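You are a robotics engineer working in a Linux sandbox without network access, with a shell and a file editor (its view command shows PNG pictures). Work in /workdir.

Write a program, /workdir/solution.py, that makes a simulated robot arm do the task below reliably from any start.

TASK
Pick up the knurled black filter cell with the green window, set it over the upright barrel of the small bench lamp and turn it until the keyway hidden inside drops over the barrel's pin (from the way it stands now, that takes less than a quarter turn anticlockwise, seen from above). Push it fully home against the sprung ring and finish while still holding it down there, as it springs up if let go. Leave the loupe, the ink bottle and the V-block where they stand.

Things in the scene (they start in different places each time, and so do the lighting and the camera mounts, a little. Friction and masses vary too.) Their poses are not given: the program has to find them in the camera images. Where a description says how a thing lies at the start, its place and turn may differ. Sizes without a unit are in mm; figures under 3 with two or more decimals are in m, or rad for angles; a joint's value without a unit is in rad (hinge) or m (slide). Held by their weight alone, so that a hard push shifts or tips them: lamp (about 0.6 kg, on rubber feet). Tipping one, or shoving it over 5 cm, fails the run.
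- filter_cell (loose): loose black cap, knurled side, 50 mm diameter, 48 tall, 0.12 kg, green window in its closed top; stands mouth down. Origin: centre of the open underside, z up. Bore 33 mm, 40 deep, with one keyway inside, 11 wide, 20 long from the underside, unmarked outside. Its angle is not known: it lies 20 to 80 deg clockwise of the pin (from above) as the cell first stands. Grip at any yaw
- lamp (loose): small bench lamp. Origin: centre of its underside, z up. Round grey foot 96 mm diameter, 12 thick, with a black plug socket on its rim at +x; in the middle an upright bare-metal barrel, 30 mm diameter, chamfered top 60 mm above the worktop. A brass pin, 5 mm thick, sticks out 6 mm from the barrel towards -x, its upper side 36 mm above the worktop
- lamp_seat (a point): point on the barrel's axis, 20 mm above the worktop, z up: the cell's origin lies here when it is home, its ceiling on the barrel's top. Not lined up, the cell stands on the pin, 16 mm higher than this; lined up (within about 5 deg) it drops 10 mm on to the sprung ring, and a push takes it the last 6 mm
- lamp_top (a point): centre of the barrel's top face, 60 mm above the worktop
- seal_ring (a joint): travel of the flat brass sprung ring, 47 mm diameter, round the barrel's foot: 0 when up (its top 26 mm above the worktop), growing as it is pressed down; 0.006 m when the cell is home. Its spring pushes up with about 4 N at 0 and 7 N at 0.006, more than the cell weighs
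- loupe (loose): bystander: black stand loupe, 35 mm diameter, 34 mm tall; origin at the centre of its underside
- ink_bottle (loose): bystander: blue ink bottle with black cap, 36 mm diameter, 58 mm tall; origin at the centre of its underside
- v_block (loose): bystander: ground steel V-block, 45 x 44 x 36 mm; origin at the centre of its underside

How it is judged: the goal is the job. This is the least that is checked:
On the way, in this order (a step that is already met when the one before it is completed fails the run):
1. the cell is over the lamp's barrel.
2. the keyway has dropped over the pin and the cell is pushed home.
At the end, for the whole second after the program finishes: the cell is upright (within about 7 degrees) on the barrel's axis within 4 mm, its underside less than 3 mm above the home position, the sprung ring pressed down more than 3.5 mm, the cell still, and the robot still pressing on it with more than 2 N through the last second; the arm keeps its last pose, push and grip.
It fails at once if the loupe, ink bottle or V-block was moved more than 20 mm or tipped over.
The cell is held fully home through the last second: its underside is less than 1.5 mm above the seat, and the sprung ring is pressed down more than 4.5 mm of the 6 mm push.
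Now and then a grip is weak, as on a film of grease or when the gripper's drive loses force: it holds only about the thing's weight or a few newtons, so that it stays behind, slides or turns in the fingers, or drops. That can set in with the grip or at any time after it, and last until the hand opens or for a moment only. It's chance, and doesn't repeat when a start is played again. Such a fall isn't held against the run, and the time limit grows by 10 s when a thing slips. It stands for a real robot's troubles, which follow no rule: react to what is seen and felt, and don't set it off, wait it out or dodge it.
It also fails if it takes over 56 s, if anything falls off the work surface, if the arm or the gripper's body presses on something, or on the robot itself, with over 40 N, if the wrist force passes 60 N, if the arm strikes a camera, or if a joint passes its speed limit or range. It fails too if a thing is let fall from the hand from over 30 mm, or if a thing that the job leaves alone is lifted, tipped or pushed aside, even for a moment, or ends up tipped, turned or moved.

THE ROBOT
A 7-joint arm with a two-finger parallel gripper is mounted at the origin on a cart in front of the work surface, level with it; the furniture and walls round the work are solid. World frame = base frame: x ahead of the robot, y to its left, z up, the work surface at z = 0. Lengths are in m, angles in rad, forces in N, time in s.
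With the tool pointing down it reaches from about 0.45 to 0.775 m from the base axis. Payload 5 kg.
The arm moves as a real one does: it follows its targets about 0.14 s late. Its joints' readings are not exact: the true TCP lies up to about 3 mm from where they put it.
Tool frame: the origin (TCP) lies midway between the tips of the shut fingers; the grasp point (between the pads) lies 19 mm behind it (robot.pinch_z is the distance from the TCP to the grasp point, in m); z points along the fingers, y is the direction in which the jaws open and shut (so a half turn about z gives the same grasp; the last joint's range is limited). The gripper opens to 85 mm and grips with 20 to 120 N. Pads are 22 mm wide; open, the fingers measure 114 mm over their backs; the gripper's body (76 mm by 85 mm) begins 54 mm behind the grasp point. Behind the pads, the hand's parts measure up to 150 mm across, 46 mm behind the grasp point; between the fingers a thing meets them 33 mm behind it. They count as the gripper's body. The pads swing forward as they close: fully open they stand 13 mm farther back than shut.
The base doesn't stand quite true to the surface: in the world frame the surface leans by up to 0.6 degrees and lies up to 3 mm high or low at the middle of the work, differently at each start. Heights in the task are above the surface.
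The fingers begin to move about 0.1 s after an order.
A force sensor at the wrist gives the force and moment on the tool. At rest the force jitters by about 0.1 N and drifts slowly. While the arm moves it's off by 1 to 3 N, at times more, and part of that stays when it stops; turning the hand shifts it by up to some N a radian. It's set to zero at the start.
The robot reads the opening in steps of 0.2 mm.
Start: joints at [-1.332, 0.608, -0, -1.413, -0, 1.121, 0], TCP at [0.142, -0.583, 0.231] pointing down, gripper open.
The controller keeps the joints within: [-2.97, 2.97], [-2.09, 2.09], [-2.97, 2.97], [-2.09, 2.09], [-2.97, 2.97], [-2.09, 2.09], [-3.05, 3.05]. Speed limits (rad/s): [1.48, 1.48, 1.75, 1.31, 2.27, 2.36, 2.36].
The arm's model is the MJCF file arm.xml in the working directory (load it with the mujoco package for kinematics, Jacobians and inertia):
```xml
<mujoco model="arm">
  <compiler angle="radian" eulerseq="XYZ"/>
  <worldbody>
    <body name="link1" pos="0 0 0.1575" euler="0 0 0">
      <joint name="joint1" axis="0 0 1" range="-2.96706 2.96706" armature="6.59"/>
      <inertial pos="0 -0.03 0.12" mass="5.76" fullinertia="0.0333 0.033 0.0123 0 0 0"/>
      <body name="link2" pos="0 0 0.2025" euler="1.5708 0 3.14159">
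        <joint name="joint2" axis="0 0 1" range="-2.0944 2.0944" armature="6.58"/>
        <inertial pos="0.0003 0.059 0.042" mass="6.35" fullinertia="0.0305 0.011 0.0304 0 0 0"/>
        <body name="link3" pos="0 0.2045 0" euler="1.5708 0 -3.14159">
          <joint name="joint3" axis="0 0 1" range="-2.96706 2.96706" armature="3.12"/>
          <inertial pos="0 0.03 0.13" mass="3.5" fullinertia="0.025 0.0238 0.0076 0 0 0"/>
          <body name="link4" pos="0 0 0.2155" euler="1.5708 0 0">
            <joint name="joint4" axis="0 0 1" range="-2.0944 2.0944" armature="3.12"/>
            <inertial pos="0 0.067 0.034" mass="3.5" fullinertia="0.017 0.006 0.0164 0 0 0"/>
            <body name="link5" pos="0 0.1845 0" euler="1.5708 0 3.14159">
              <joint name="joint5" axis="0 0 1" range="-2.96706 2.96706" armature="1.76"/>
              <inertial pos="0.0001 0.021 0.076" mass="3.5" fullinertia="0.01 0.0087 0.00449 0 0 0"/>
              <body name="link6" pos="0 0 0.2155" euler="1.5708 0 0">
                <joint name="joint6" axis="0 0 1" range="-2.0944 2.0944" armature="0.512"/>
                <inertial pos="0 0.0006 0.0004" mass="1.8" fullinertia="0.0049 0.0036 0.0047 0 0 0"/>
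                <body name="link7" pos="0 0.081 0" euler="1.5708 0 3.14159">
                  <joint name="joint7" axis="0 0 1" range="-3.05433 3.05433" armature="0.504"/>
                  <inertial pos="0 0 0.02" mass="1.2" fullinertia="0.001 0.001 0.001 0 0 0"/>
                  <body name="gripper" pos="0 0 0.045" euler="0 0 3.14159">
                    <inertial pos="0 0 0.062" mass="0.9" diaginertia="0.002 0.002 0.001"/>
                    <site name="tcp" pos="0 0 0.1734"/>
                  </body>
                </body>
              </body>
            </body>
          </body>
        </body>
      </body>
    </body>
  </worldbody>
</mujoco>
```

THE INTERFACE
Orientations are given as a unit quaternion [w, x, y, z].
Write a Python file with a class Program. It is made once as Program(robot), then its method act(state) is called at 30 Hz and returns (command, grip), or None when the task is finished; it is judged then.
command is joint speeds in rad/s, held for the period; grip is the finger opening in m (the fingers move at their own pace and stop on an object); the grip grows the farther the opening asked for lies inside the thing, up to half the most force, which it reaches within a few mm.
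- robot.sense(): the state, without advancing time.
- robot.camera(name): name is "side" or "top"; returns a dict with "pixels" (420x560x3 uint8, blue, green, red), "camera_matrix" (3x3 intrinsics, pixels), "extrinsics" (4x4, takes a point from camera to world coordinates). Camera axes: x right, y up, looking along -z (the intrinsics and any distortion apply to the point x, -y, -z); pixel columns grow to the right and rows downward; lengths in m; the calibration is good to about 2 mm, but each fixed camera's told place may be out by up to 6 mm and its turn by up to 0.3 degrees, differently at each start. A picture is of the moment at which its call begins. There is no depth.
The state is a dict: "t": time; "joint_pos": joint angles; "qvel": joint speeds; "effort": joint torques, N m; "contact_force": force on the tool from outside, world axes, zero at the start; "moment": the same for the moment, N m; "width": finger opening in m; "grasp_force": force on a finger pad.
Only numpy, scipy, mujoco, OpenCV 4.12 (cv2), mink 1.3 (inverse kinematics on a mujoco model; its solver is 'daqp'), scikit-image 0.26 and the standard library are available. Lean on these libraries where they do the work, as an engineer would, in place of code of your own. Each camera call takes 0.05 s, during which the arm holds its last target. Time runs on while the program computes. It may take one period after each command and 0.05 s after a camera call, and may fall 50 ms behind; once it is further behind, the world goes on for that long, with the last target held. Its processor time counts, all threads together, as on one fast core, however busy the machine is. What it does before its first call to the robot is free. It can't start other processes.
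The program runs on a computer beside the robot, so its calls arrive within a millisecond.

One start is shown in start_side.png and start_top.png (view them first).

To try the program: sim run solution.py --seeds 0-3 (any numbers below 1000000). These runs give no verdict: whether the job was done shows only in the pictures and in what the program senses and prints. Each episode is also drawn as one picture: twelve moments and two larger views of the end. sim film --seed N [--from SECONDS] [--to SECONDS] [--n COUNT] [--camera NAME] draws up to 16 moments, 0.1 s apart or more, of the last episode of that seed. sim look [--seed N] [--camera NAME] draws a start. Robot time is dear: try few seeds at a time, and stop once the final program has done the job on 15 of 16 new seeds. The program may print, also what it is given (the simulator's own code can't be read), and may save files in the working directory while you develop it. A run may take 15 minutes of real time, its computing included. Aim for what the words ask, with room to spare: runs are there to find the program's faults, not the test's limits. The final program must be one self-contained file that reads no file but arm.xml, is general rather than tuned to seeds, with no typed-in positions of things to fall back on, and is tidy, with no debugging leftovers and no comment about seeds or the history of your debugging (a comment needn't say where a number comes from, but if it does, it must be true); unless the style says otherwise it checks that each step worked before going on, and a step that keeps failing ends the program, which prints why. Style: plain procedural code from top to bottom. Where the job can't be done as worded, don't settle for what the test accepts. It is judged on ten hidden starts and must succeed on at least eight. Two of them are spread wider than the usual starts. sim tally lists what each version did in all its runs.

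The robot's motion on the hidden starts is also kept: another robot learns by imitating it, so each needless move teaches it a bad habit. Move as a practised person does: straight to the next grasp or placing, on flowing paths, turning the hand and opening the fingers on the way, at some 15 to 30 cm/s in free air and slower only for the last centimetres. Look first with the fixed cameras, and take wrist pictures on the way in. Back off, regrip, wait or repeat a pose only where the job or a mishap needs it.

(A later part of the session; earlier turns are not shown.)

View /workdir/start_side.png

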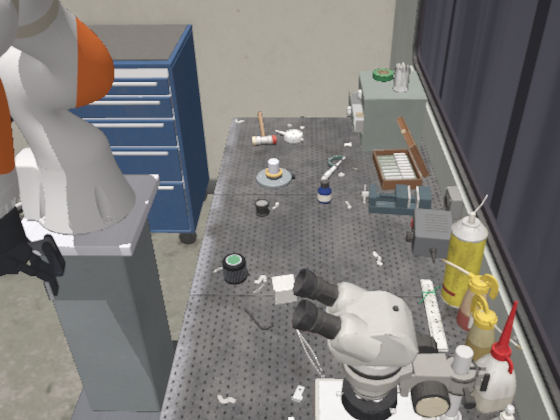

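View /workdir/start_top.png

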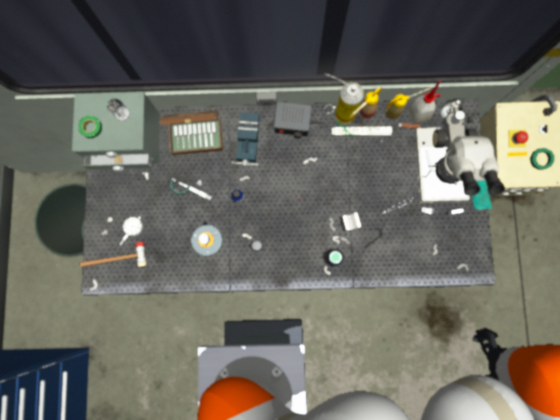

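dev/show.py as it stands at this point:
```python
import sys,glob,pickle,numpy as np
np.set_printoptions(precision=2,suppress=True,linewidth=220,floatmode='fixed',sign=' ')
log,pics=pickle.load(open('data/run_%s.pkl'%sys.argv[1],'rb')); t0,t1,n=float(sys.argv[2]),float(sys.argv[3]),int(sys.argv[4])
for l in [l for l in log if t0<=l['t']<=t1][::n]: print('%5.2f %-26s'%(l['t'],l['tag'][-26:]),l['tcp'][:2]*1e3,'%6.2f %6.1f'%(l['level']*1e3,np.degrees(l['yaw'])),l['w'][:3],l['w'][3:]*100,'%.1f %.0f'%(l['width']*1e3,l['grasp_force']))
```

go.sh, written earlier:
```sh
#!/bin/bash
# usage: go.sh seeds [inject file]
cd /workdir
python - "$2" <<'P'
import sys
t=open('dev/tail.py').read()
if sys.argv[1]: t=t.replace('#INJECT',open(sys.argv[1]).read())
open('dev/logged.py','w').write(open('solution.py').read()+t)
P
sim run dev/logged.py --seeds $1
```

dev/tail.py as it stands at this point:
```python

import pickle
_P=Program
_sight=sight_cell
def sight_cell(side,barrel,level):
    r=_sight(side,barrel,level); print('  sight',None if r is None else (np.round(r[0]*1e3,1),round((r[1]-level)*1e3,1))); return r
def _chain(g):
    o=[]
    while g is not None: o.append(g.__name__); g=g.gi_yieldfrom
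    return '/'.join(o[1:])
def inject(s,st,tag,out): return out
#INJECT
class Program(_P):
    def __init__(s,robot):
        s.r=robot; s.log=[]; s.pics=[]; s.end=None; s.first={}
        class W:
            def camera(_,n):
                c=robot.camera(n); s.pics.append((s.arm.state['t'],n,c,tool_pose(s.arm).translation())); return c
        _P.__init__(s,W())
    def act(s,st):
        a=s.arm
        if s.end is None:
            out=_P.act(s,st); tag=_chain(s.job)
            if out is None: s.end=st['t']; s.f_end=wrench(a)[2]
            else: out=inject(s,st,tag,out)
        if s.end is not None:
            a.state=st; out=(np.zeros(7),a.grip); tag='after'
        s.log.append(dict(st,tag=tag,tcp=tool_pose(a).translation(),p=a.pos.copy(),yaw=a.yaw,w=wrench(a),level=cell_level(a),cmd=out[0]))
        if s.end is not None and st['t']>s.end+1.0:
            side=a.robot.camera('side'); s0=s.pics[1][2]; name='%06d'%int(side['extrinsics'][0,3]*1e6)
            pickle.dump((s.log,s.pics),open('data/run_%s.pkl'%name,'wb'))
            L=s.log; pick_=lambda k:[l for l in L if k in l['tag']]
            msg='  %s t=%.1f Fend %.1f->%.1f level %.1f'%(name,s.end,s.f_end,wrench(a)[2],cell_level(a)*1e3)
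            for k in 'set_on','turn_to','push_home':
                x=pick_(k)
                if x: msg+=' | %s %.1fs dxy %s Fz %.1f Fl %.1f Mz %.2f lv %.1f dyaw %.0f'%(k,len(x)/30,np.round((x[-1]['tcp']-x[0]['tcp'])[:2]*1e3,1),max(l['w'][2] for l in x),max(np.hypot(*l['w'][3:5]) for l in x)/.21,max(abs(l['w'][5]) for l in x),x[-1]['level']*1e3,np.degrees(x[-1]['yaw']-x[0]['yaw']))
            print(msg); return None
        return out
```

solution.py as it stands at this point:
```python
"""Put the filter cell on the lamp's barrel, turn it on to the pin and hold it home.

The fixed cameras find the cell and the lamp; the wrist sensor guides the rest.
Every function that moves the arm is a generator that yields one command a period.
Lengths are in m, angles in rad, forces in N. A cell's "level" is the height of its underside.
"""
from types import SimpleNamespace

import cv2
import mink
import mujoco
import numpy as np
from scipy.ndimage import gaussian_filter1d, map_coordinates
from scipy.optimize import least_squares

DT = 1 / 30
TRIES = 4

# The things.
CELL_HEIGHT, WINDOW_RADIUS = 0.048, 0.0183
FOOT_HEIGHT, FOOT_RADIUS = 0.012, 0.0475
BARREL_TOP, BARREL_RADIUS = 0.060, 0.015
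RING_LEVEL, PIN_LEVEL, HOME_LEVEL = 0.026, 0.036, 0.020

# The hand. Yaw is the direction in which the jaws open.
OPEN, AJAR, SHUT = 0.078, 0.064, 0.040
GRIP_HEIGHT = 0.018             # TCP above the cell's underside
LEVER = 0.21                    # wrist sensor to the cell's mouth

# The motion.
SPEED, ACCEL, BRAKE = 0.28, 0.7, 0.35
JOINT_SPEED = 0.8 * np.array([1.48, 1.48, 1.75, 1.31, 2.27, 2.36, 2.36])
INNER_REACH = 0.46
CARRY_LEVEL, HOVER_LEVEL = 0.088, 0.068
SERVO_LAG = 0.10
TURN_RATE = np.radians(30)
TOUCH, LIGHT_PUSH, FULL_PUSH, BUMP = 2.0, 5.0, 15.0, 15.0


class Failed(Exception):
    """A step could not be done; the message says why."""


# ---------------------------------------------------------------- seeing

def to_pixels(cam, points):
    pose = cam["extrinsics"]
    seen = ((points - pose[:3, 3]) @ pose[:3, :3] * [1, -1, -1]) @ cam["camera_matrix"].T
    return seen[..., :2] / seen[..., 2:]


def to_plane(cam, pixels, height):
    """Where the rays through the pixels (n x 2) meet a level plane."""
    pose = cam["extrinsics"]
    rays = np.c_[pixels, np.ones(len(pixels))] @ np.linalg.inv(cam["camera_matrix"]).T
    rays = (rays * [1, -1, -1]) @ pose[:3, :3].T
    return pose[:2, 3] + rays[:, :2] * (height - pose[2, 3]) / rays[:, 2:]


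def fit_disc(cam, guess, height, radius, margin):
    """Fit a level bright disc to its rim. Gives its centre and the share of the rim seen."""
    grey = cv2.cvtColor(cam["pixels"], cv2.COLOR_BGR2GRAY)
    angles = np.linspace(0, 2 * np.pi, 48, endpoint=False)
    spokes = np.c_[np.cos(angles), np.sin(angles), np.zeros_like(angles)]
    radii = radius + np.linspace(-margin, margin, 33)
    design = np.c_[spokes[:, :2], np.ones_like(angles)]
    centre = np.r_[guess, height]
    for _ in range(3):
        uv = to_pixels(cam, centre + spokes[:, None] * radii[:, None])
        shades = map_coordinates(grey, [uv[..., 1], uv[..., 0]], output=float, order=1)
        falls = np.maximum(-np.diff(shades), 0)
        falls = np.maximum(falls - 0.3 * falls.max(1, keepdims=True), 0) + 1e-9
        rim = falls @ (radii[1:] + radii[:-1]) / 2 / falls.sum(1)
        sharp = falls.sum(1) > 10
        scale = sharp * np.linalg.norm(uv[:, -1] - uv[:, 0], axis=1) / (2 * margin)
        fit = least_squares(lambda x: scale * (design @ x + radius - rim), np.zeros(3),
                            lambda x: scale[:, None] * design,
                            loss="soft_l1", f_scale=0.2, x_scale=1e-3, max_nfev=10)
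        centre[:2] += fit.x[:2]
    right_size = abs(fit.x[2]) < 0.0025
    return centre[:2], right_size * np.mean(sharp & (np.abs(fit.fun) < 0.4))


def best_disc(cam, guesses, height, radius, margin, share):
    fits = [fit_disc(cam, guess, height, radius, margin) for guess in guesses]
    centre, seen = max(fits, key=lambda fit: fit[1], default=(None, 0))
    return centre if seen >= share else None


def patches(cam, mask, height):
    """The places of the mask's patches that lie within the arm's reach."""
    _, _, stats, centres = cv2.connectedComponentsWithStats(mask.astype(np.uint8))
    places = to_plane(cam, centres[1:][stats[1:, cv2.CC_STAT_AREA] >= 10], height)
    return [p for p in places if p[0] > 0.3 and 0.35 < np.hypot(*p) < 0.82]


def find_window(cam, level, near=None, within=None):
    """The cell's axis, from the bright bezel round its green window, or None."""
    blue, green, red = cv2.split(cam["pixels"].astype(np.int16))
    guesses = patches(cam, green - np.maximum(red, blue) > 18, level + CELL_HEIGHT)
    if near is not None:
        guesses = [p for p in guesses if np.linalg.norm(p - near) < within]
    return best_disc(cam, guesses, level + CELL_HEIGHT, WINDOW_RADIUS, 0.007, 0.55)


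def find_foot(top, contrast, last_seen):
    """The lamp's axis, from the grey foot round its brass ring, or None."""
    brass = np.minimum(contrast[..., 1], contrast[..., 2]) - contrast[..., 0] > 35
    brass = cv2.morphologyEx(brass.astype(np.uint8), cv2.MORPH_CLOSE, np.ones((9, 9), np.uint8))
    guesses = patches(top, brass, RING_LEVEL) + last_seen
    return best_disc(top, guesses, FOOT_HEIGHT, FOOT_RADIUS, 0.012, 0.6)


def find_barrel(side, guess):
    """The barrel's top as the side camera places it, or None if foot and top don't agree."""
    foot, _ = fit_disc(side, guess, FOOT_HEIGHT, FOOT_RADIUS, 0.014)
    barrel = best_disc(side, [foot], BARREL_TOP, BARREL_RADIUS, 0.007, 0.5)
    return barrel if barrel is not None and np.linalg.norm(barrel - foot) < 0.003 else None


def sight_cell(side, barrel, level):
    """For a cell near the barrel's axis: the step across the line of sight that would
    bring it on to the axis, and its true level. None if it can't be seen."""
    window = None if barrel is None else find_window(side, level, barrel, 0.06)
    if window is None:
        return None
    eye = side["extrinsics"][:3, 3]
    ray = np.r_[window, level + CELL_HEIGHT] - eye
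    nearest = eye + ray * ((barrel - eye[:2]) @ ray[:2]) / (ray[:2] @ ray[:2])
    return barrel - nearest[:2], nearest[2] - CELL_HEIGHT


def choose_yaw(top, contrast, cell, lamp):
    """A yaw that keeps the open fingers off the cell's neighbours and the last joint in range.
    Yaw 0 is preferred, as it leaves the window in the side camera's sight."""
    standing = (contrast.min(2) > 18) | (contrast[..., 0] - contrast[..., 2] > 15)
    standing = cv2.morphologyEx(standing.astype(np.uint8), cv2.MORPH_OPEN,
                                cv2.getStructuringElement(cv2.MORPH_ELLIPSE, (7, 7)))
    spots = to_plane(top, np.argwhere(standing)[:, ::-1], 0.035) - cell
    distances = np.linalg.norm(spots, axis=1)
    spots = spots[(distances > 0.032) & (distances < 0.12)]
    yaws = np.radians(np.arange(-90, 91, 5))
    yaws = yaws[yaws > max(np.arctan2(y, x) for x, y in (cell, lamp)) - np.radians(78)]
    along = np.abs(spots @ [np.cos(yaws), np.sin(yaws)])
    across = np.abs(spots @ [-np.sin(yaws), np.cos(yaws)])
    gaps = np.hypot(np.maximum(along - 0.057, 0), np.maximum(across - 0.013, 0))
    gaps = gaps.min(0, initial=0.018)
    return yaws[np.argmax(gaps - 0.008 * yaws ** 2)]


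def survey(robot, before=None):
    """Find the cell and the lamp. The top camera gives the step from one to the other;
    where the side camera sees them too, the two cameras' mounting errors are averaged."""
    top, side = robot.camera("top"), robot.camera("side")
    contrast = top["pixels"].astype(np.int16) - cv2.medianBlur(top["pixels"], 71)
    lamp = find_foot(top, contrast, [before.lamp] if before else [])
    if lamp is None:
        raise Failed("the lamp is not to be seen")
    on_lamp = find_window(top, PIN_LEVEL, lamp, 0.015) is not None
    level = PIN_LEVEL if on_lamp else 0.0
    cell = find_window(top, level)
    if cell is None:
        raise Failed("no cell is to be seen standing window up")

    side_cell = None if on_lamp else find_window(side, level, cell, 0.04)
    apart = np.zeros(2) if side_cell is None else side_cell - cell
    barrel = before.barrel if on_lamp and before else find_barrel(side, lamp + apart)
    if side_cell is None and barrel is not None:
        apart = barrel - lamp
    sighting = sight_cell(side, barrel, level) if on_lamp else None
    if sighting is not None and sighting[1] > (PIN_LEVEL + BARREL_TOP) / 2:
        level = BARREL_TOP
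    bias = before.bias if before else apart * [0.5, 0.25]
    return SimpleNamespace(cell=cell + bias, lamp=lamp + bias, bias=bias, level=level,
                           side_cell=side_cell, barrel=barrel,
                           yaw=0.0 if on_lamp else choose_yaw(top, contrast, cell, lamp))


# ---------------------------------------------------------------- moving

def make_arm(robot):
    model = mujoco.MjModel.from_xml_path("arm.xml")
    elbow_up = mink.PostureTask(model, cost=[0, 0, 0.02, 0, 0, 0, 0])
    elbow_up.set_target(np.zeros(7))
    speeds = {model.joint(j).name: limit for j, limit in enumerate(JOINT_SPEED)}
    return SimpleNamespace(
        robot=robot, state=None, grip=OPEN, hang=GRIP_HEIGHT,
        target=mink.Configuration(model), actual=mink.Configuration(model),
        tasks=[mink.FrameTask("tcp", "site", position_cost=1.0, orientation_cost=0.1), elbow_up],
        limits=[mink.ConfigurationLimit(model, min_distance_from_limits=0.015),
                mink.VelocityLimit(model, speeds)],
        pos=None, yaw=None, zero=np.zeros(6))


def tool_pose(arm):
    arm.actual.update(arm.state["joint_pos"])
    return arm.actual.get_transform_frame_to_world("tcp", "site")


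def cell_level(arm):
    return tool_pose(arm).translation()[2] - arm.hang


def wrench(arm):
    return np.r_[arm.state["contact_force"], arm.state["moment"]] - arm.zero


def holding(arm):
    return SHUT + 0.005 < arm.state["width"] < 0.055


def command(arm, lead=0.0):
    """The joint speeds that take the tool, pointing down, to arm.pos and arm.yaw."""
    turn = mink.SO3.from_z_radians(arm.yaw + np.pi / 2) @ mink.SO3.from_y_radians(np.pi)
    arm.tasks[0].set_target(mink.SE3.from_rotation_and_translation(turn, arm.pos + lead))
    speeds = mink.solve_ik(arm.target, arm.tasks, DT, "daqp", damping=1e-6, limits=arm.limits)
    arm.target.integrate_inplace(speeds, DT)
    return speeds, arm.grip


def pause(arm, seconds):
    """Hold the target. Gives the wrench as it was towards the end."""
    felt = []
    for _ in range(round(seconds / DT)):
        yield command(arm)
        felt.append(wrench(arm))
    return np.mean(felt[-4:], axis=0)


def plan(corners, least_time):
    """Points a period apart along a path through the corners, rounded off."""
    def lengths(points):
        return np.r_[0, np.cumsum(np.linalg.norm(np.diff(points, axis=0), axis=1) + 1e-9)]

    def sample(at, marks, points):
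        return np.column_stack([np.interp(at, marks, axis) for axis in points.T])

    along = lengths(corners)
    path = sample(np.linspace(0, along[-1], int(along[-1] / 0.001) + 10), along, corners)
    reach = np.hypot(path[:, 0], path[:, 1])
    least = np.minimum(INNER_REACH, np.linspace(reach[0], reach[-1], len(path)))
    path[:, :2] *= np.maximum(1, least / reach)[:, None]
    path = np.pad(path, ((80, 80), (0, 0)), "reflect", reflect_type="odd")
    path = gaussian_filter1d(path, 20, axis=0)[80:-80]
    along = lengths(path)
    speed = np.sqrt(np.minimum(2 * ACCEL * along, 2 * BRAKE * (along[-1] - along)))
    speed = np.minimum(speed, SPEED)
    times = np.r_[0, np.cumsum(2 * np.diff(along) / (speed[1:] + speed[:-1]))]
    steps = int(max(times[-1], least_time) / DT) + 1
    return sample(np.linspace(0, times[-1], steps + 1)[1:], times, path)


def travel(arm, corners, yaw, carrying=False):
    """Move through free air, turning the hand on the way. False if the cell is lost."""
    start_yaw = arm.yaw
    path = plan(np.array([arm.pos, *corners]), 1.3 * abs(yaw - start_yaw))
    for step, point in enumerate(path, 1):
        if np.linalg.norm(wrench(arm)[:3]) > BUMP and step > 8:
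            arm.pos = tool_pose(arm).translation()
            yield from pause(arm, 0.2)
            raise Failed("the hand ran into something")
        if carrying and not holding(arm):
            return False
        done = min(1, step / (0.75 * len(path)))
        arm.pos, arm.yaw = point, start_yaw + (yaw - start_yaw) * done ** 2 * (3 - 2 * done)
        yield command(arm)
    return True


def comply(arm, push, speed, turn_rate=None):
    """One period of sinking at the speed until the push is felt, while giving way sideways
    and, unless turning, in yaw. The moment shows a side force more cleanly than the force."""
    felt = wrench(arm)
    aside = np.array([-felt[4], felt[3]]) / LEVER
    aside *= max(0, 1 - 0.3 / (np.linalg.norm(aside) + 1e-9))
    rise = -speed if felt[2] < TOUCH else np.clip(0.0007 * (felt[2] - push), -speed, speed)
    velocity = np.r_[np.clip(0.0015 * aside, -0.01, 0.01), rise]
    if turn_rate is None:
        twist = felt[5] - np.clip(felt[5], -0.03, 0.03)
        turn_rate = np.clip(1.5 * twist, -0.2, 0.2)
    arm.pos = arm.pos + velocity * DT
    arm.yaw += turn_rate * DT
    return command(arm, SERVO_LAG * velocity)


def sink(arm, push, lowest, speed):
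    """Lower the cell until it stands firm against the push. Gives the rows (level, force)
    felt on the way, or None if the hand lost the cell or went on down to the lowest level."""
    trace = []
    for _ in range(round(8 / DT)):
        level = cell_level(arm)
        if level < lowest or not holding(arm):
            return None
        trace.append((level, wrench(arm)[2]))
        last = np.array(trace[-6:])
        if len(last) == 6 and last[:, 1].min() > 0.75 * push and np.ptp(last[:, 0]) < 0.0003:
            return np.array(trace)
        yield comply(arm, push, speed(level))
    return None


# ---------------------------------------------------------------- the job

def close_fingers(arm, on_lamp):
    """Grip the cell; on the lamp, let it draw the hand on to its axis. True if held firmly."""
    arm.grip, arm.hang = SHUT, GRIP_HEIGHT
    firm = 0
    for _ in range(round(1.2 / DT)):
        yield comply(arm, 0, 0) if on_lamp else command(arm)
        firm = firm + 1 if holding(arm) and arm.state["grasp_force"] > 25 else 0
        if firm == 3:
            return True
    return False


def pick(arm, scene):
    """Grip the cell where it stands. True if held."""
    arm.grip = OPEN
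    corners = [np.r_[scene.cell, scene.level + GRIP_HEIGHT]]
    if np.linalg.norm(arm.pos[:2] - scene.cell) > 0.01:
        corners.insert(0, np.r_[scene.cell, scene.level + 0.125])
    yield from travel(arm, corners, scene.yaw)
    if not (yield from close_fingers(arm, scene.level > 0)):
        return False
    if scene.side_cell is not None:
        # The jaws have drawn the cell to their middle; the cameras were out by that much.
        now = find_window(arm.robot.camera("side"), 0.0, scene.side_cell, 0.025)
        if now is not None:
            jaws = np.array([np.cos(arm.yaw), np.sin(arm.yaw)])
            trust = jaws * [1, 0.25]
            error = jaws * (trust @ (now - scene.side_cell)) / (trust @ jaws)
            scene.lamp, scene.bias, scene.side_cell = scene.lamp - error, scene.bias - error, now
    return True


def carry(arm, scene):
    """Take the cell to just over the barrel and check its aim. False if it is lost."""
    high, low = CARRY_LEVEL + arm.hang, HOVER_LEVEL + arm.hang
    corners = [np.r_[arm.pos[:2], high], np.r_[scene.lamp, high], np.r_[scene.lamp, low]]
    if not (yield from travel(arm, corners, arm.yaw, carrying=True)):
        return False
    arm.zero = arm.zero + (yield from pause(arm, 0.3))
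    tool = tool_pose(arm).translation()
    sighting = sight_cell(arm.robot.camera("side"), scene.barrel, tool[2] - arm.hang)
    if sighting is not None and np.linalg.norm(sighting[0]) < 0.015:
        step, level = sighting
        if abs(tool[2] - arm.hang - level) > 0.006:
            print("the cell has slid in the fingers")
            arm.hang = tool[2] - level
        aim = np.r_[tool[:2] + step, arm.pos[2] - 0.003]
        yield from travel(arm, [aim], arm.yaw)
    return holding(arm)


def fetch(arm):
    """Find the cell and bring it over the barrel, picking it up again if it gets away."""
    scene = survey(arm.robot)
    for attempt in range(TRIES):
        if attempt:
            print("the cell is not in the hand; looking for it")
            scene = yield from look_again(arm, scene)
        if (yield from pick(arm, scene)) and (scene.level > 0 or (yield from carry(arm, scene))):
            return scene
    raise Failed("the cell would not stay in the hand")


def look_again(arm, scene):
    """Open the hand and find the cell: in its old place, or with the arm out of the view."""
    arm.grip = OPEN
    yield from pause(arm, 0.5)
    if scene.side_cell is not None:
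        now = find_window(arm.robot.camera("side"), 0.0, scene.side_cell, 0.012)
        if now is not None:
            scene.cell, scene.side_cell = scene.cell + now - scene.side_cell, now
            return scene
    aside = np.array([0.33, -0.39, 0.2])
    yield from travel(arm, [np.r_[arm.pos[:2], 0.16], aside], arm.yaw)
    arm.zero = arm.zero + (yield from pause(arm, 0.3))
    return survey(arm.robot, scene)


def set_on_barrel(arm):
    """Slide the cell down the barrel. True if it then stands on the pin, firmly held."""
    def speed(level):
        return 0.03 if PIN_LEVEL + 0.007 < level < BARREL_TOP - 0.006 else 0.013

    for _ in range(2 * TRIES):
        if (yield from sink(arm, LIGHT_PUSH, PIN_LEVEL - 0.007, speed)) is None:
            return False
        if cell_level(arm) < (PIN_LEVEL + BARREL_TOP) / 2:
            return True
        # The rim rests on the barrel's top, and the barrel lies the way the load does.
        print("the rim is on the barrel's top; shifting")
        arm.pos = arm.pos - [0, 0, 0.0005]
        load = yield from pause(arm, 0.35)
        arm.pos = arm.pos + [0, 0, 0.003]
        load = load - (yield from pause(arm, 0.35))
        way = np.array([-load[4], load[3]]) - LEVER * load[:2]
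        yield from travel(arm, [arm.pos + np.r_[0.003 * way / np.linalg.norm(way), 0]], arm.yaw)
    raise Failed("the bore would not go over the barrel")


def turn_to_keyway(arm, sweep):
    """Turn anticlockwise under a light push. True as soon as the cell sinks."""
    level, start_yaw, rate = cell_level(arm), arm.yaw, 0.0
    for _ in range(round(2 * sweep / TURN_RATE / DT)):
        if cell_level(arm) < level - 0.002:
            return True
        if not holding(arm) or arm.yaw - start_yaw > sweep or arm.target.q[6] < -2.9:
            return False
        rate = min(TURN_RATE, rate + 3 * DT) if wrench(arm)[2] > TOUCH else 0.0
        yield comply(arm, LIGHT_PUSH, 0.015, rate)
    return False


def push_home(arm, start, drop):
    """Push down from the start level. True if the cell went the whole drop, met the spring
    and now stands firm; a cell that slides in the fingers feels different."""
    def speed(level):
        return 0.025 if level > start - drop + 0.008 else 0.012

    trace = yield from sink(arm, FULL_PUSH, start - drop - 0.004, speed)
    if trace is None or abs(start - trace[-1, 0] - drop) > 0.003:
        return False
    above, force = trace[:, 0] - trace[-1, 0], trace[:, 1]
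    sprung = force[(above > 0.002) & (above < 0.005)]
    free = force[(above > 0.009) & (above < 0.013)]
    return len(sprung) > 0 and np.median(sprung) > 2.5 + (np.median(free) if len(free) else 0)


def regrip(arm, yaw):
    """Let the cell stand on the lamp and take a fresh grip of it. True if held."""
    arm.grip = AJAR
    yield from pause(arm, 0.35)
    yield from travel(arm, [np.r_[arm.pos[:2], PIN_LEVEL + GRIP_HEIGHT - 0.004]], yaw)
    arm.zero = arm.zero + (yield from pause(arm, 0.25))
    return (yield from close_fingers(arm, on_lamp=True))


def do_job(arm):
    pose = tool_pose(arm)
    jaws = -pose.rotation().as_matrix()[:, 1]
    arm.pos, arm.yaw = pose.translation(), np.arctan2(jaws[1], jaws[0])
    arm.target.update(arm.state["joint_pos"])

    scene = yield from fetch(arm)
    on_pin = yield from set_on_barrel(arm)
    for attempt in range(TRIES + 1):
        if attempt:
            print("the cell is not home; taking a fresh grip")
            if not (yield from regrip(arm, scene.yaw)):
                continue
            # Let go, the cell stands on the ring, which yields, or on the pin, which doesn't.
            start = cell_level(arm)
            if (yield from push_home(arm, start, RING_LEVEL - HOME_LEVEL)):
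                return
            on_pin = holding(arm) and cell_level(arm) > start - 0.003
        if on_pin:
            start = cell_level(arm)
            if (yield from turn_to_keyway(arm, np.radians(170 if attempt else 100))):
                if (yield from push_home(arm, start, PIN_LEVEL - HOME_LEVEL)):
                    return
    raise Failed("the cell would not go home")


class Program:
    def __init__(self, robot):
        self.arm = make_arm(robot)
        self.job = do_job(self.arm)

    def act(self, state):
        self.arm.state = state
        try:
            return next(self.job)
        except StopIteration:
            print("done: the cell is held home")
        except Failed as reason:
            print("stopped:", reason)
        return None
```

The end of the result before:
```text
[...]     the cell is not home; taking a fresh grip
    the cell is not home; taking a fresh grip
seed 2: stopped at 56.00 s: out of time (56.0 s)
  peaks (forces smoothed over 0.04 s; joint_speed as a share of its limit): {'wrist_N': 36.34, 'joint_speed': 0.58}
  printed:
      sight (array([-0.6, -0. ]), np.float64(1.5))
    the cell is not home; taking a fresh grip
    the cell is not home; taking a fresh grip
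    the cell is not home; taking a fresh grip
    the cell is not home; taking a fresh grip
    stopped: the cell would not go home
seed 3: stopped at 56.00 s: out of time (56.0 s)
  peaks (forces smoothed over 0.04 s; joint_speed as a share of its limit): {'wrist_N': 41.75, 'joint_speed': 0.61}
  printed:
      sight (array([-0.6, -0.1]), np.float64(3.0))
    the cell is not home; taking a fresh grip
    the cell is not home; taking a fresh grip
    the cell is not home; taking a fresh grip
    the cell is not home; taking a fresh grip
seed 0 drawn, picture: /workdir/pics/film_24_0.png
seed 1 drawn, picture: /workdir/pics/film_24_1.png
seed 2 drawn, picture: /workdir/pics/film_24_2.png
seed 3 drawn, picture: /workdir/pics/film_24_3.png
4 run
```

```bash
cd /workdir; python dev/show.py 555872 5.8 12.2 2
```

View /workdir/pics/film_24_0.png

```text
 5.80 fetch/carry/travel         [ 470.47  115.74]  67.82   15.0 [ 0.38 -0.11  0.41] [ 0.41 -1.20  0.46] 48.1 62
 5.87 set_on_barrel/sink         [ 470.21  115.72]  66.94   15.0 [ 0.28 -0.46  0.01] [-0.09 -1.04  0.63] 48.1 62
 5.93 set_on_barrel/sink         [ 469.86  115.68]  65.80   15.0 [ 0.59  0.15  0.82] [ 0.27  0.22 -0.33] 48.1 62
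 6.00 set_on_barrel/sink         [ 469.68  115.66]  64.32   15.0 [ 0.63  0.34  0.23] [ 0.18  0.34  0.82] 48.1 62
 6.07 set_on_barrel/sink         [ 469.59  115.65]  63.06   15.0 [ 0.01  0.41 -0.00] [ 1.15 -1.17 -0.53] 48.1 62
 6.13 set_on_barrel/sink         [ 469.56  115.65]  62.03   15.0 [-0.25  0.02 -0.23] [ 0.85  0.75 -0.06] 48.1 62
 6.20 set_on_barrel/sink         [ 469.55  115.65]  61.10   15.0 [ 0.01  0.02  0.04] [ 1.14 -1.58 -0.72] 48.1 62
 6.27 set_on_barrel/sink         [ 469.55  115.65]  60.21   15.0 [-0.35 -0.33 -0.25] [-1.21 -0.23  0.93] 48.1 62
 6.33 set_on_barrel/sink         [ 469.55  115.65]  59.34   15.0 [-0.27 -0.19  0.18] [ 1.16 -0.46  0.35] 48.1 62
 6.40 set_on_barrel/sink         [ 469.55  115.65]  58.47   15.0 [ 0.01  0.03 -0.45] [ 1.64 -0.41  0.39] 48.1 62
 6.47 set_on_barrel/sink         [ 469.57  115.64]  57.61   15.0 [ 0.13 -0.87  0.23] [-17.25  -8.79  -0.35] 48.1 62
 6.53 set_on_barrel/sink         [ 469.60  115.57]  56.74   15.0 [ 0.08 -1.57  0.28] [-28.20 -11.54   0.56] 48.1 62
 6.60 set_on_barrel/sink         [ 469.65  115.45]  55.88   15.0 [ 0.28 -1.25  0.10] [-26.31  -9.99  -0.28] 48.1 62
 6.67 set_on_barrel/sink         [ 469.69  115.37]  55.01   15.0 [ 0.80 -0.72 -0.03] [-14.94  -6.08   0.47] 48.1 62
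 6.73 set_on_barrel/sink         [ 469.70  115.31]  54.14   15.0 [ 0.11 -0.40  0.21] [-6.92 -3.36  0.80] 48.1 62
 6.80 set_on_barrel/sink         [ 469.71  115.30]  53.27   15.0 [-0.08 -0.34 -0.16] [-6.65 -1.54  0.83] 48.1 62
 6.87 set_on_barrel/sink         [ 469.76  115.33]  51.75   15.0 [ 0.31 -0.10  1.03] [-4.68 -2.15  1.00] 48.1 62
 6.93 set_on_barrel/sink         [ 469.72  115.34]  49.51   15.0 [ 0.05  0.02  0.47] [-4.11 -2.16  0.86] 48.1 62
 7.00 set_on_barrel/sink         [ 469.70  115.34]  47.36   15.0 [ 0.07 -0.01  0.09] [-4.44 -1.72  0.65] 48.1 62
 7.07 set_on_barrel/sink         [ 469.69  115.34]  45.29   15.0 [-0.18 -0.23  0.27] [-1.86 -1.09 -0.05] 48.1 62
 7.13 set_on_barrel/sink         [ 469.69  115.34]  43.27   15.0 [-0.37  0.23  0.54] [-0.70 -0.67  0.31] 48.1 62
 7.20 set_on_barrel/sink         [ 469.69  115.34]  41.26   15.0 [-0.16  0.07  0.04] [ 0.09 -0.35 -0.21] 48.1 62
 7.27 set_on_barrel/sink         [ 469.63  115.33]  39.91   15.0 [-0.21  0.26 -0.65] [-0.42 -0.90 -0.78] 48.1 62
 7.33 set_on_barrel/sink         [ 469.66  115.34]  39.28   15.0 [ 0.32 -0.14 -0.25] [-0.33 -0.00  0.09] 48.1 62
 7.40 set_on_barrel/sink         [ 469.68  115.34]  38.57   15.0 [ 0.06  0.13  0.29] [-0.61 -0.49  0.12] 48.1 62
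 7.47 set_on_barrel/sink         [ 469.68  115.34]  37.76   15.0 [-0.09  0.16 -0.25] [-0.46 -0.85  0.10] 48.1 62
 7.53 set_on_barrel/sink         [ 469.68  115.35]  36.92   15.0 [ 0.26  0.28 -0.18] [-0.01 -0.91  0.43] 48.1 62
 7.60 set_on_barrel/sink         [ 469.68  115.34]  36.06   15.0 [ 0.16  0.16 -0.38] [ 0.39 -0.91  0.83] 48.1 62
 7.67 set_on_barrel/sink         [ 469.68  115.35]  35.20   15.0 [-0.12  0.16 -0.58] [ 0.21 -1.16  1.26] 48.1 62
 7.73 set_on_barrel/sink         [ 469.68  115.35]  34.33   15.0 [ 0.03  0.51 -0.10] [ 0.16 -1.39  1.08] 48.1 62
 7.80 set_on_barrel/sink         [ 469.68  115.35]  33.47   15.0 [ 0.37  0.48 -0.11] [ 1.60 -0.80  0.76] 48.1 62
 7.87 set_on_barrel/sink         [ 469.68  115.34]  32.60   15.0 [ 0.30  0.12  0.15] [ 1.38 -0.95  0.58] 48.1 62
 7.93 set_on_barrel/sink         [ 469.68  115.35]  31.73   15.0 [ 0.16  0.74  0.15] [-0.09 -0.98  0.22] 48.1 62
 8.00 set_on_barrel/sink         [ 469.68  115.35]  30.87   15.0 [-0.19 -0.08 -0.15] [ 0.06 -1.76 -0.48] 48.1 62
 8.07 set_on_barrel/sink         [ 469.68  115.35]  30.00   15.0 [-0.06  0.48 -0.11] [ 0.88 -1.10 -0.18] 48.1 62
 8.13 set_on_barrel/sink         [ 469.68  115.35]  29.14   15.0 [ 0.00 -0.07 -0.22] [ 0.44 -1.04  0.10] 48.1 62
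 8.20 regrip/pause               [ 469.68  115.34]  28.27   15.0 [-0.18  0.23 -0.03] [ 0.22 -0.73  0.16] 48.1 62
 8.27 regrip/pause               [ 469.63  115.33]  27.90   15.0 [ 0.01  0.09 -0.32] [ 0.70 -1.10  0.76] 48.1 62
 8.33 regrip/pause               [ 469.67  115.34]  28.09   15.0 [ 0.13 -0.46  1.27] [-0.41 -0.91  0.29] 56.5 0
 8.40 regrip/pause               [ 469.71  115.35]  28.22   15.0 [ 0.02 -0.18  1.17] [-0.19 -1.16  0.72] 63.8 0
 8.47 regrip/pause               [ 469.71  115.35]  28.27   15.0 [-0.13 -0.05  1.07] [ 0.29 -0.44  0.44] 64.0 0
 8.53 regrip/travel              [ 469.71  115.35]  28.29   15.0 [-0.01  0.05  1.05] [ 0.42 -0.47 -0.06] 64.0 0
 8.60 regrip/travel              [ 469.69  115.35]  28.44   15.0 [ 0.10 -0.20  0.41] [ 0.32 -0.80 -0.24] 64.0 0
 8.67 regrip/travel              [ 469.66  115.34]  29.31   15.0 [ 0.01 -0.54  0.28] [-0.17 -0.65 -0.02] 64.0 0
 8.73 regrip/pause               [ 469.70  115.35]  30.56   15.0 [ 0.53  0.07  1.40] [ 0.82 -1.20 -0.30] 64.0 0
 8.80 regrip/pause               [ 469.73  115.36]  31.40   15.0 [ 0.29  0.05  0.97] [ 1.06 -1.33 -0.43] 64.0 0
 8.87 regrip/pause               [ 469.74  115.36]  31.78   15.0 [-0.09  0.05  0.66] [ 0.49 -0.56  0.33] 64.0 0
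 8.93 regrip/pause               [ 469.73  115.35]  31.92   15.0 [-0.23  0.04  0.81] [-0.36  0.32  0.54] 64.0 0
 9.00 regrip/close_fingers       [ 469.72  115.35]  31.97   15.0 [ 0.11 -0.01  0.10] [-0.37 -0.12  0.45] 64.0 0
 9.07 regrip/close_fingers       [ 469.71  115.35]  31.99   15.0 [ 0.10 -0.05  0.05] [ 0.40  0.70 -0.27] 64.0 0
 9.13 regrip/close_fingers       [ 469.71  115.35]  31.99   15.0 [ 0.12  0.04 -0.07] [-0.17 -0.11 -0.03] 55.9 0
 9.20 regrip/close_fingers       [ 469.70  115.35]  32.01   15.0 [-0.39 -0.16  2.60] [-3.62 14.24  0.49] 48.1 61
 9.27 push_home/sink             [ 469.71  115.35]  32.04   15.0 [-0.23 -0.08  2.85] [-3.47 16.73  0.34] 48.1 61
 9.33 push_home/sink             [ 469.72  115.35]  31.98   15.0 [ 0.12  0.01  3.44] [-0.62  7.16 -0.02] 48.1 61
 9.40 push_home/sink             [ 469.72  115.36]  31.40   15.0 [-0.03  0.05  3.70] [ 0.41  1.76  0.39] 48.1 61
 9.47 push_home/sink             [ 469.71  115.36]  30.77   15.0 [ 0.21 -0.15  3.74] [-1.04  2.43  0.20] 48.1 61
 9.53 push_home/sink             [ 469.72  115.36]  30.20   15.0 [ 0.34  0.10  3.69] [ 1.57  4.52  0.54] 48.1 61
 9.60 push_home/sink             [ 469.72  115.36]  29.67   15.0 [ 0.47 -0.11  4.72] [ 1.03  6.88  0.75] 48.1 61
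 9.67 push_home/sink             [ 469.72  115.37]  29.15   15.0 [-0.00 -0.16  4.70] [ 2.13  7.09 -0.21] 48.1 61
 9.73 push_home/sink             [ 469.72  115.37]  28.68   15.0 [-0.04  0.02  4.61] [ 0.43  7.44  0.78] 48.1 61
 9.80 push_home/sink             [ 469.72  115.38]  28.20   15.0 [-0.07  0.19  4.91] [ 1.21  7.30  0.08] 48.1 61
 9.87 push_home/sink             [ 469.72  115.38]  27.73   15.0 [-0.15  0.05  5.15] [ 3.25  8.29 -0.37] 48.1 61
 9.93 push_home/sink             [ 469.72  115.39]  27.28   15.0 [-0.29  0.34  5.37] [ 2.31  8.23 -0.29] 48.1 61
10.00 push_home/sink             [ 469.71  115.40]  26.83   15.0 [ 0.01  0.37  5.56] [ 2.54  7.47  0.58] 48.1 61
10.07 push_home/sink             [ 469.71  115.41]  26.39   15.0 [-0.18  0.32  7.59] [ 2.97  8.66  0.51] 48.1 62
10.13 push_home/sink             [ 469.75  115.42]  26.19   15.0 [-4.84 -0.93 30.38] [-23.31 112.52  -0.80] 48.1 64
10.20 push_home/sink             [ 469.61  115.41]  26.40   15.0 [ 1.73  0.73  6.67] [  8.97 -28.33  -0.50] 48.1 62
10.27 push_home/sink             [ 469.24  115.31]  26.88   15.0 [ 1.02  0.14  6.02] [  3.99 -28.71   0.67] 48.1 61
10.33 push_home/sink             [ 469.31  115.32]  26.51   15.0 [ 1.03  0.02  5.61] [ 2.25 -9.82 -0.38] 48.1 61
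10.40 push_home/sink             [ 469.39  115.33]  26.14   15.0 [-5.94 -1.25 35.46] [-31.12 129.20   0.38] 48.1 65
10.47 push_home/sink             [ 469.27  115.30]  26.33   15.0 [  0.79   0.26  13.51] [-2.68 -0.06 -0.48] 48.1 62
10.53 push_home/sink             [ 468.81  115.15]  26.91   15.0 [ 2.89 -0.72  5.72] [-10.74 -58.69   0.28] 48.1 61
10.60 push_home/sink             [ 468.90  115.10]  26.71   15.0 [ 1.66 -0.20  6.46] [ -2.43 -21.14  -0.36] 48.1 62
10.67 push_home/sink             [ 469.00  115.09]  26.19   15.0 [-4.25 -1.21 29.93] [-24.00  99.99   0.55] 48.1 64
10.73 push_home/sink             [ 469.00  115.10]  26.16   15.0 [-4.54 -1.52 32.37] [-31.69 107.57  -1.23] 48.1 64
10.80 push_home/sink             [ 468.63  114.98]  26.73   15.0 [ 4.11 -1.34  4.57] [-15.78 -91.21   1.31] 48.1 61
10.87 push_home/sink             [ 468.63  114.86]  26.94   15.0 [ 2.35 -0.79  7.13] [-12.95 -45.23   1.18] 48.1 62
10.93 push_home/sink             [ 468.80  114.81]  26.28   15.0 [-2.23  0.03 19.72] [ 5.71 59.29 -1.00] 48.1 63
11.00 push_home/sink             [ 468.84  114.84]  26.14   15.0 [-5.77 -0.98 34.99] [-24.74 130.87  -0.27] 48.1 65
11.07 push_home/sink             [ 468.54  114.85]  26.58   15.0 [ 4.41 -0.37  4.24] [ -8.91 -80.92  -0.01] 48.1 61
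11.13 push_home/sink             [ 468.42  114.69]  26.97   15.0 [ 3.88 -0.70  5.97] [ -7.62 -76.76   1.78] 48.1 62
11.20 push_home/sink             [ 468.64  114.62]  26.38   15.0 [-0.13  0.43  6.99] [ 1.87  5.21  0.49] 48.1 62
11.27 push_home/sink             [ 468.74  114.63]  26.08   15.0 [-8.30 -1.36 41.92] [-30.90 174.04  -0.83] 48.1 65
11.33 push_home/sink             [ 468.51  114.62]  26.41   15.0 [ 3.00  0.16  5.32] [  3.40 -62.70   0.14] 48.1 62
11.40 push_home/sink             [ 468.17  114.48]  27.03   15.0 [ 4.19 -0.22  5.06] [  0.10 -89.82   1.46] 48.1 61
11.47 push_home/sink             [ 468.41  114.42]  26.58   15.0 [ 0.70 -0.03  5.72] [ 2.10 -5.75  0.25] 48.1 62
11.53 push_home/sink             [ 468.52  114.43]  26.11   15.0 [-7.27 -1.30 38.01] [-28.47 152.27  -1.36] 48.1 65
11.60 push_home/sink             [ 468.37  114.44]  26.31   15.0 [ 0.56 -0.01 13.96] [-3.39 -7.50 -1.17] 48.1 62
11.67 push_home/sink             [ 468.02  114.34]  26.92   15.0 [ 4.32  0.17  5.16] [ 10.42 -91.67   0.79] 48.1 61
11.73 push_home/sink             [ 468.18  114.29]  26.70   15.0 [ 1.95 -0.10  6.58] [  3.53 -17.20   0.83] 48.1 62
11.80 push_home/sink             [ 468.32  114.32]  26.16   15.0 [-5.82 -1.41 33.45] [-32.32 127.11  -0.84] 48.1 65
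11.87 push_home/sink             [ 468.28  114.32]  26.19   15.0 [-3.83 -1.24 27.61] [-26.04  81.95  -0.87] 48.1 64
11.93 push_home/sink             [ 467.94  114.20]  26.81   15.0 [ 6.17  0.25  4.47] [  14.61 -102.63   -0.81] 48.1 61
12.00 push_home/sink             [ 467.97  114.18]  26.88   15.0 [ 2.48  0.26  6.62] [  8.66 -36.56  -0.09] 48.1 62
12.07 push_home/sink             [ 468.13  114.22]  26.21   15.0 [-3.84 -0.99 26.84] [-22.63  94.66  -1.71] 48.1 64
12.13 push_home/sink             [ 468.15  114.22]  26.13   15.0 [-5.48 -1.36 35.10] [-31.43 123.92  -0.45] 48.1 65
12.20 push_home/sink             [ 467.82  114.13]  26.66   15.0 [ 5.82  0.38  4.55] [  14.41 -111.26    0.82] 48.1 61
```

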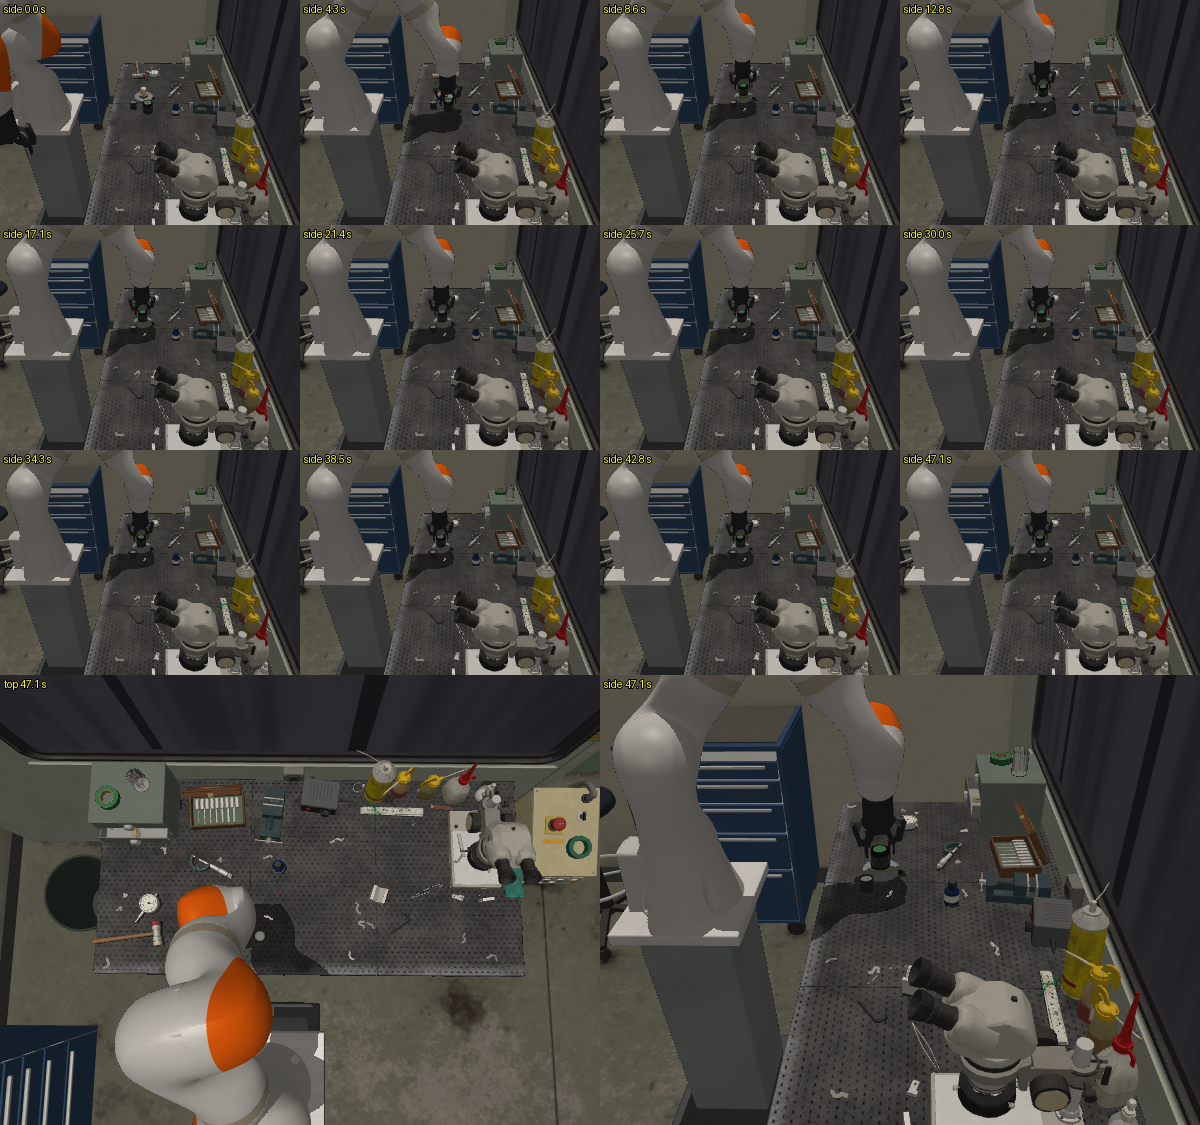

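```bash
cd /workdir; cat > dev/ident.py <<'E'
import sys,pickle,numpy as np,mujoco
np.set_printoptions(precision=3,suppress=True,linewidth=200)
log,pics=pickle.load(open('data/run_555872.pkl','rb'))
m=mujoco.MjModel.from_xml_path('arm.xml');d=mujoco.MjData(m)
q=log[0]['joint_pos'].copy();U=[]
for l in log:
    q=q+l['cmd']/30; d.qpos[:]=q; mujoco.mj_kinematics(m,d); U.append(d.site_xpos[0].copy())
U=np.array(U)*1e3;Y=np.array([l['tcp'] for l in log])*1e3;F=np.array([l['w'] for l in log]);T=np.array([l['t'] for l in log])
print('gaps',[(round(T[i],2),round(T[i+1]-T[i],3)) for i in range(len(T)-1) if T[i+1]-T[i]>.035])
# FIR of velocity, free motion
ok=[i for i in range(20,len(T)-1) if T[i]<8.1 and T[i+1]-T[i-14]<15/30+.005 and 'close' not in log[i]['tag']]
dU=np.diff(U,axis=0,prepend=U[:1]);dY=np.diff(Y,axis=0,prepend=Y[:1])
A=np.array([[dU[i-k,a] for k in range(14)] for i in ok for a in range(3)]);b=np.array([dY[i+1,a] for i in ok for a in range(3)])
h=np.linalg.lstsq(A,b,rcond=None)[0];print(h,h.sum(),np.std(A@h-b))
Yp=np.array([sum(h[k]*U[max(i-1-k,0)] for k in range(14))/h.sum() for i in range(len(T))])
for i in np.where((T>9.9)&(T<11))[0]: print('%.2f'%T[i],'cmd %.2f free %.2f act %.2f'%(U[i,2],Yp[i,2],Y[i,2]),F[i],(Y[i]-Yp[i])[:2])
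s=(T>10)&(T<17)
print('lever',np.linalg.lstsq(np.c_[F[s,0],F[s,2],np.ones(s.sum())],F[s,4],rcond=None)[0],np.linalg.lstsq(np.c_[F[s,1],F[s,2],np.ones(s.sum())],F[s,3],rcond=None)[0])
E
python dev/ident.py
```

```text
gaps [(np.float64(0.0), np.float64(0.133)), (np.float64(3.97), np.float64(0.083)), (np.float64(5.65), np.float64(0.083))]
[-0.003  0.06   0.206  0.234  0.186  0.125  0.077  0.045  0.027  0.017  0.01   0.005 -0.001  0.011] 0.9997109861275806 0.02132595039481677
9.93 cmd 44.05 free 45.17 act 45.28 [-0.292  0.338  5.373  0.023  0.082 -0.003] [0.116 0.048]
9.97 cmd 43.82 free 44.94 act 45.06 [-0.541  0.239  5.33   0.039  0.077 -0.001] [0.118 0.05 ]
10.00 cmd 43.62 free 44.71 act 44.83 [0.006 0.373 5.56  0.025 0.075 0.006] [0.123 0.054]
10.03 cmd 43.40 free 44.49 act 44.61 [ 0.075  0.567  5.523  0.042  0.066 -0.003] [0.128 0.053]
10.07 cmd 43.37 free 44.27 act 44.39 [-0.182  0.321  7.587  0.03   0.087  0.005] [0.132 0.057]
10.10 cmd 44.64 free 44.05 act 44.25 [-3.137 -0.525 23.122 -0.133  0.768 -0.01 ] [0.158 0.063]
10.13 cmd 45.51 free 43.83 act 44.19 [-4.836 -0.928 30.383 -0.233  1.125 -0.008] [0.181 0.07 ]
10.17 cmd 45.55 free 43.74 act 44.21 [-3.903 -0.465 26.986 -0.182  0.884 -0.005] [0.207 0.082]
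10.20 cmd 43.93 free 43.94 act 44.40 [ 1.727  0.727  6.668  0.09  -0.283 -0.005] [0.248 0.091]
10.23 cmd 43.64 free 44.35 act 44.67 [ 1.175  0.7    5.567  0.068 -0.309  0.004] [0.314 0.093]
10.27 cmd 43.46 free 44.66 act 44.88 [ 1.021  0.138  6.024  0.04  -0.287  0.007] [0.344 0.086]
10.30 cmd 43.28 free 44.61 act 44.78 [ 1.35  -0.043  6.301  0.037 -0.229 -0.006] [0.409 0.095]
10.33 cmd 43.01 free 44.36 act 44.51 [ 1.034  0.019  5.615  0.023 -0.098 -0.004] [0.351 0.08 ]
10.37 cmd 44.40 free 44.06 act 44.25 [-2.661 -0.826 22.907 -0.155  0.636  0.005] [0.282 0.062]
10.40 cmd 45.45 free 43.78 act 44.14 [-5.944 -1.249 35.458 -0.311  1.292  0.004] [0.248 0.06 ]
10.43 cmd 45.85 free 43.61 act 44.14 [-5.242 -1.36  34.865 -0.312  1.217 -0.005] [0.238 0.058]
10.47 cmd 44.51 free 43.77 act 44.33 [ 0.793  0.262 13.507 -0.027 -0.001 -0.005] [0.274 0.067]
10.50 cmd 43.74 free 44.21 act 44.61 [ 2.322 -0.046  5.637  0.008 -0.385  0.003] [0.354 0.084]
10.53 cmd 43.53 free 44.63 act 44.91 [ 2.893 -0.717  5.721 -0.107 -0.587  0.003] [0.395 0.064]
10.57 cmd 43.40 free 44.73 act 44.93 [ 2.177 -0.322  6.613 -0.029 -0.428  0.006] [0.499 0.055]
10.60 cmd 43.19 free 44.54 act 44.71 [ 1.656 -0.204  6.46  -0.024 -0.211 -0.004] [0.482 0.039]
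10.63 cmd 43.06 free 44.24 act 44.39 [ 0.784 -0.485  7.195 -0.007  0.008  0.006] [0.366 0.027]
10.67 cmd 45.00 free 43.93 act 44.19 [-4.248 -1.212 29.926 -0.24   1.     0.006] [0.264 0.037]
10.70 cmd 45.55 free 43.67 act 44.11 [-6.631 -1.761 39.096 -0.381  1.49  -0.008] [0.219 0.046]
10.73 cmd 45.95 free 43.57 act 44.16 [-4.54  -1.515 32.368 -0.317  1.076 -0.012] [0.225 0.054]
10.77 cmd 43.94 free 43.85 act 44.40 [ 2.551  0.095  6.31   0.034 -0.526 -0.   ] [0.297 0.064]
10.80 cmd 43.58 free 44.34 act 44.73 [ 4.113 -1.343  4.567 -0.158 -0.912  0.013] [0.446 0.068]
10.83 cmd 43.41 free 44.74 act 45.02 [ 4.294 -1.217  5.363 -0.177 -0.922  0.02 ] [0.594 0.047]
10.87 cmd 43.35 free 44.72 act 44.94 [ 2.347 -0.792  7.135 -0.13  -0.452  0.012] [0.671 0.055]
10.90 cmd 43.09 free 44.44 act 44.62 [ 1.361 -0.142  6.374 -0.009 -0.104  0.005] [0.539 0.053]
10.93 cmd 44.14 free 44.10 act 44.28 [-2.234  0.026 19.725  0.057  0.593 -0.01 ] [0.33  0.054]
10.97 cmd 45.41 free 43.80 act 44.15 [-6.297 -0.31  34.438 -0.127  1.38  -0.01 ] [0.212 0.082]
lever [-0.217 -0.003  0.114] [ 0.143 -0.005  0.057]
```

```bash
cd /workdir; python - <<'E'
s=open('solution.py').read()
def rep(a,b,new):
    global s
    i=s.index(a); j=s.index(b,i); s=s[:i]+new+s[j:]
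s=s.replace("LEVER = 0.21  ","LEVER = 0.215 ")
rep("SERVO_LAG =","\n\nclass Failed",'''SERVO_LAG = 0.13
TURN_RATE = np.radians(30)
TOUCH, LIGHT_PUSH, FULL_PUSH, BUMP = 1.7, 6.0, 16.0, 15.0
''')
rep("def comply(","def sink(",'''def comply(arm, push, speed, turn_rate=None):
    """One period of sinking at the speed, or of holding the push once it builds up, while
    giving way sideways and, unless turning, in yaw. Arm and lamp are stiff (up to some
    70 N/mm), so the gains are low. The moment shows a side force with little noise."""
    felt = wrench(arm)
    aside = np.array([-felt[4], felt[3]]) / LEVER
    aside *= max(0, 1 - 0.3 / (np.linalg.norm(aside) + 1e-9))
    if felt[2] > 0.6 * push:
        rise = 0.00007 * (felt[2] - push)
    else:
        rise = -min(speed, 0.006) if felt[2] > TOUCH else -speed
    velocity = np.r_[np.clip(0.0007 * aside, -0.01, 0.01), rise]
    if turn_rate is None:
        twist = felt[5] - np.clip(felt[5], -0.04, 0.04)
        turn_rate = np.clip(0.8 * twist, -0.2, 0.2)
    arm.pos = arm.pos + velocity * DT
    arm.yaw += turn_rate * DT
    return command(arm, SERVO_LAG * velocity)


def approach_speed(level, stop, doubt, creep):
    """Creep within the doubt about a hard stop's level; go faster the farther from it."""
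    return min(0.03, creep + 2.5 * max(0, abs(level - stop) - doubt))


''')
s=s.replace("yield comply(arm, 0, 0) if","yield comply(arm, LIGHT_PUSH, 0) if")
s=s.replace("for _ in range(round(8 / DT)):","for _ in range(round(9 / DT)):")
s=s.replace("last[:, 1].min() > 0.75 * push","last[:, 1].min() > 0.6 * push")
rep("def set_on_barrel(","        # The rim",'''def set_on_barrel(arm):
    """Slide the cell down the barrel. True if it then stands on something, firmly held."""
    def speed(level):
        return min(approach_speed(level, BARREL_TOP, 0.002, 0.007),
                   approach_speed(level, PIN_LEVEL, 0.003, 0.004))

    for _ in range(2 * TRIES):
        if (yield from sink(arm, LIGHT_PUSH, RING_LEVEL - 0.007, speed)) is None:
            return False
        if cell_level(arm) < (PIN_LEVEL + BARREL_TOP) / 2:
            return True
''')
s=s.replace("arm.pos = arm.pos - [0, 0, 0.0005]","arm.pos = arm.pos - [0, 0, 0.0001]")
s=s.replace("yield comply(arm, LIGHT_PUSH, 0.015, rate)","yield comply(arm, LIGHT_PUSH, approach_speed(cell_level(arm), level, 0.0003, 0.003), rate)")
s=s.replace("return 0.025 if level > start - drop + 0.008 else 0.012","return min(0.018, approach_speed(level, start - drop, 0.0005, 0.002))")
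rep("    on_pin = yield from set_on","\n\nclass Program",'''    held = yield from set_on_barrel(arm)
    for attempt in range(TRIES):
        if attempt:
            print("the cell is not home; taking a fresh grip")
            held = yield from regrip(arm, scene.yaw)
        start = cell_level(arm)
        if held and (attempt or start < (PIN_LEVEL + RING_LEVEL) / 2):
            # It may be lined up already: the ring yields to a push, the pin does not.
            if (yield from push_home(arm, start, RING_LEVEL - HOME_LEVEL)):
                return
            held = holding(arm) and cell_level(arm) > start - 0.003
        if held:
            start = cell_level(arm)
            if (yield from turn_to_keyway(arm, np.radians(170 if attempt else 110))):
                if (yield from push_home(arm, start, PIN_LEVEL - HOME_LEVEL)):
                    return
    raise Failed("the cell would not go home")
''')
open('solution.py','w').write(s)
t=open('dev/tail.py').read()
t=t.replace("if out is None: s.end","if out is None or st['t']>TMAX: s.end").replace("#INJECT","TMAX=24\n#INJECT")
open('dev/tail.py','w').write(t)
E
dev/go.sh 1-2
```

```text
seed 1: ran (17.08 s)
  peaks (forces smoothed over 0.04 s; joint_speed as a share of its limit): {'wrist_N': 14.61, 'joint_speed': 0.5}
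  printed:
      sight (array([0.8, 0. ]), np.float64(1.4))
    done: the cell is held home
      580327 t=14.7 Fend 10.6->10.9 level 21.2 | set_on 2.9s dxy [0.5 0. ] Fz 7.0 Fl 1.4 Mz 0.02 lv 36.8 dyaw 0 | turn_to 2.6s dxy [-1.6  0.2] Fz 7.4 Fl 3.0 Mz 0.05 lv 35.0 dyaw 66 | push_home 1.9s dxy [ 0.1 -0.3] Fz 14.0 Fl 1.6 Mz 0.05 lv 21.2 dyaw 0
seed 2: ran (14.92 s)
  peaks (forces smoothed over 0.04 s; joint_speed as a share of its limit): {'wrist_N': 12.19, 'joint_speed': 0.36}
  printed:
      sight (array([-0.6, -0. ]), np.float64(1.5))
    done: the cell is held home
      576918 t=12.5 Fend 9.8->11.0 level 22.2 | set_on 2.9s dxy [-0.7 -1.5] Fz 6.7 Fl 3.8 Mz 0.01 lv 37.9 dyaw 0 | turn_to 1.5s dxy [-0.6 -0.3] Fz 7.8 Fl 3.2 Mz 0.05 lv 36.1 dyaw 31 | push_home 1.8s dxy [-0.2 -0.6] Fz 14.3 Fl 3.5 Mz 0.04 lv 22.2 dyaw 0
seed 1 drawn, picture: /workdir/pics/film_26_1.png
seed 2 drawn, picture: /workdir/pics/film_26_2.png
2 run
```

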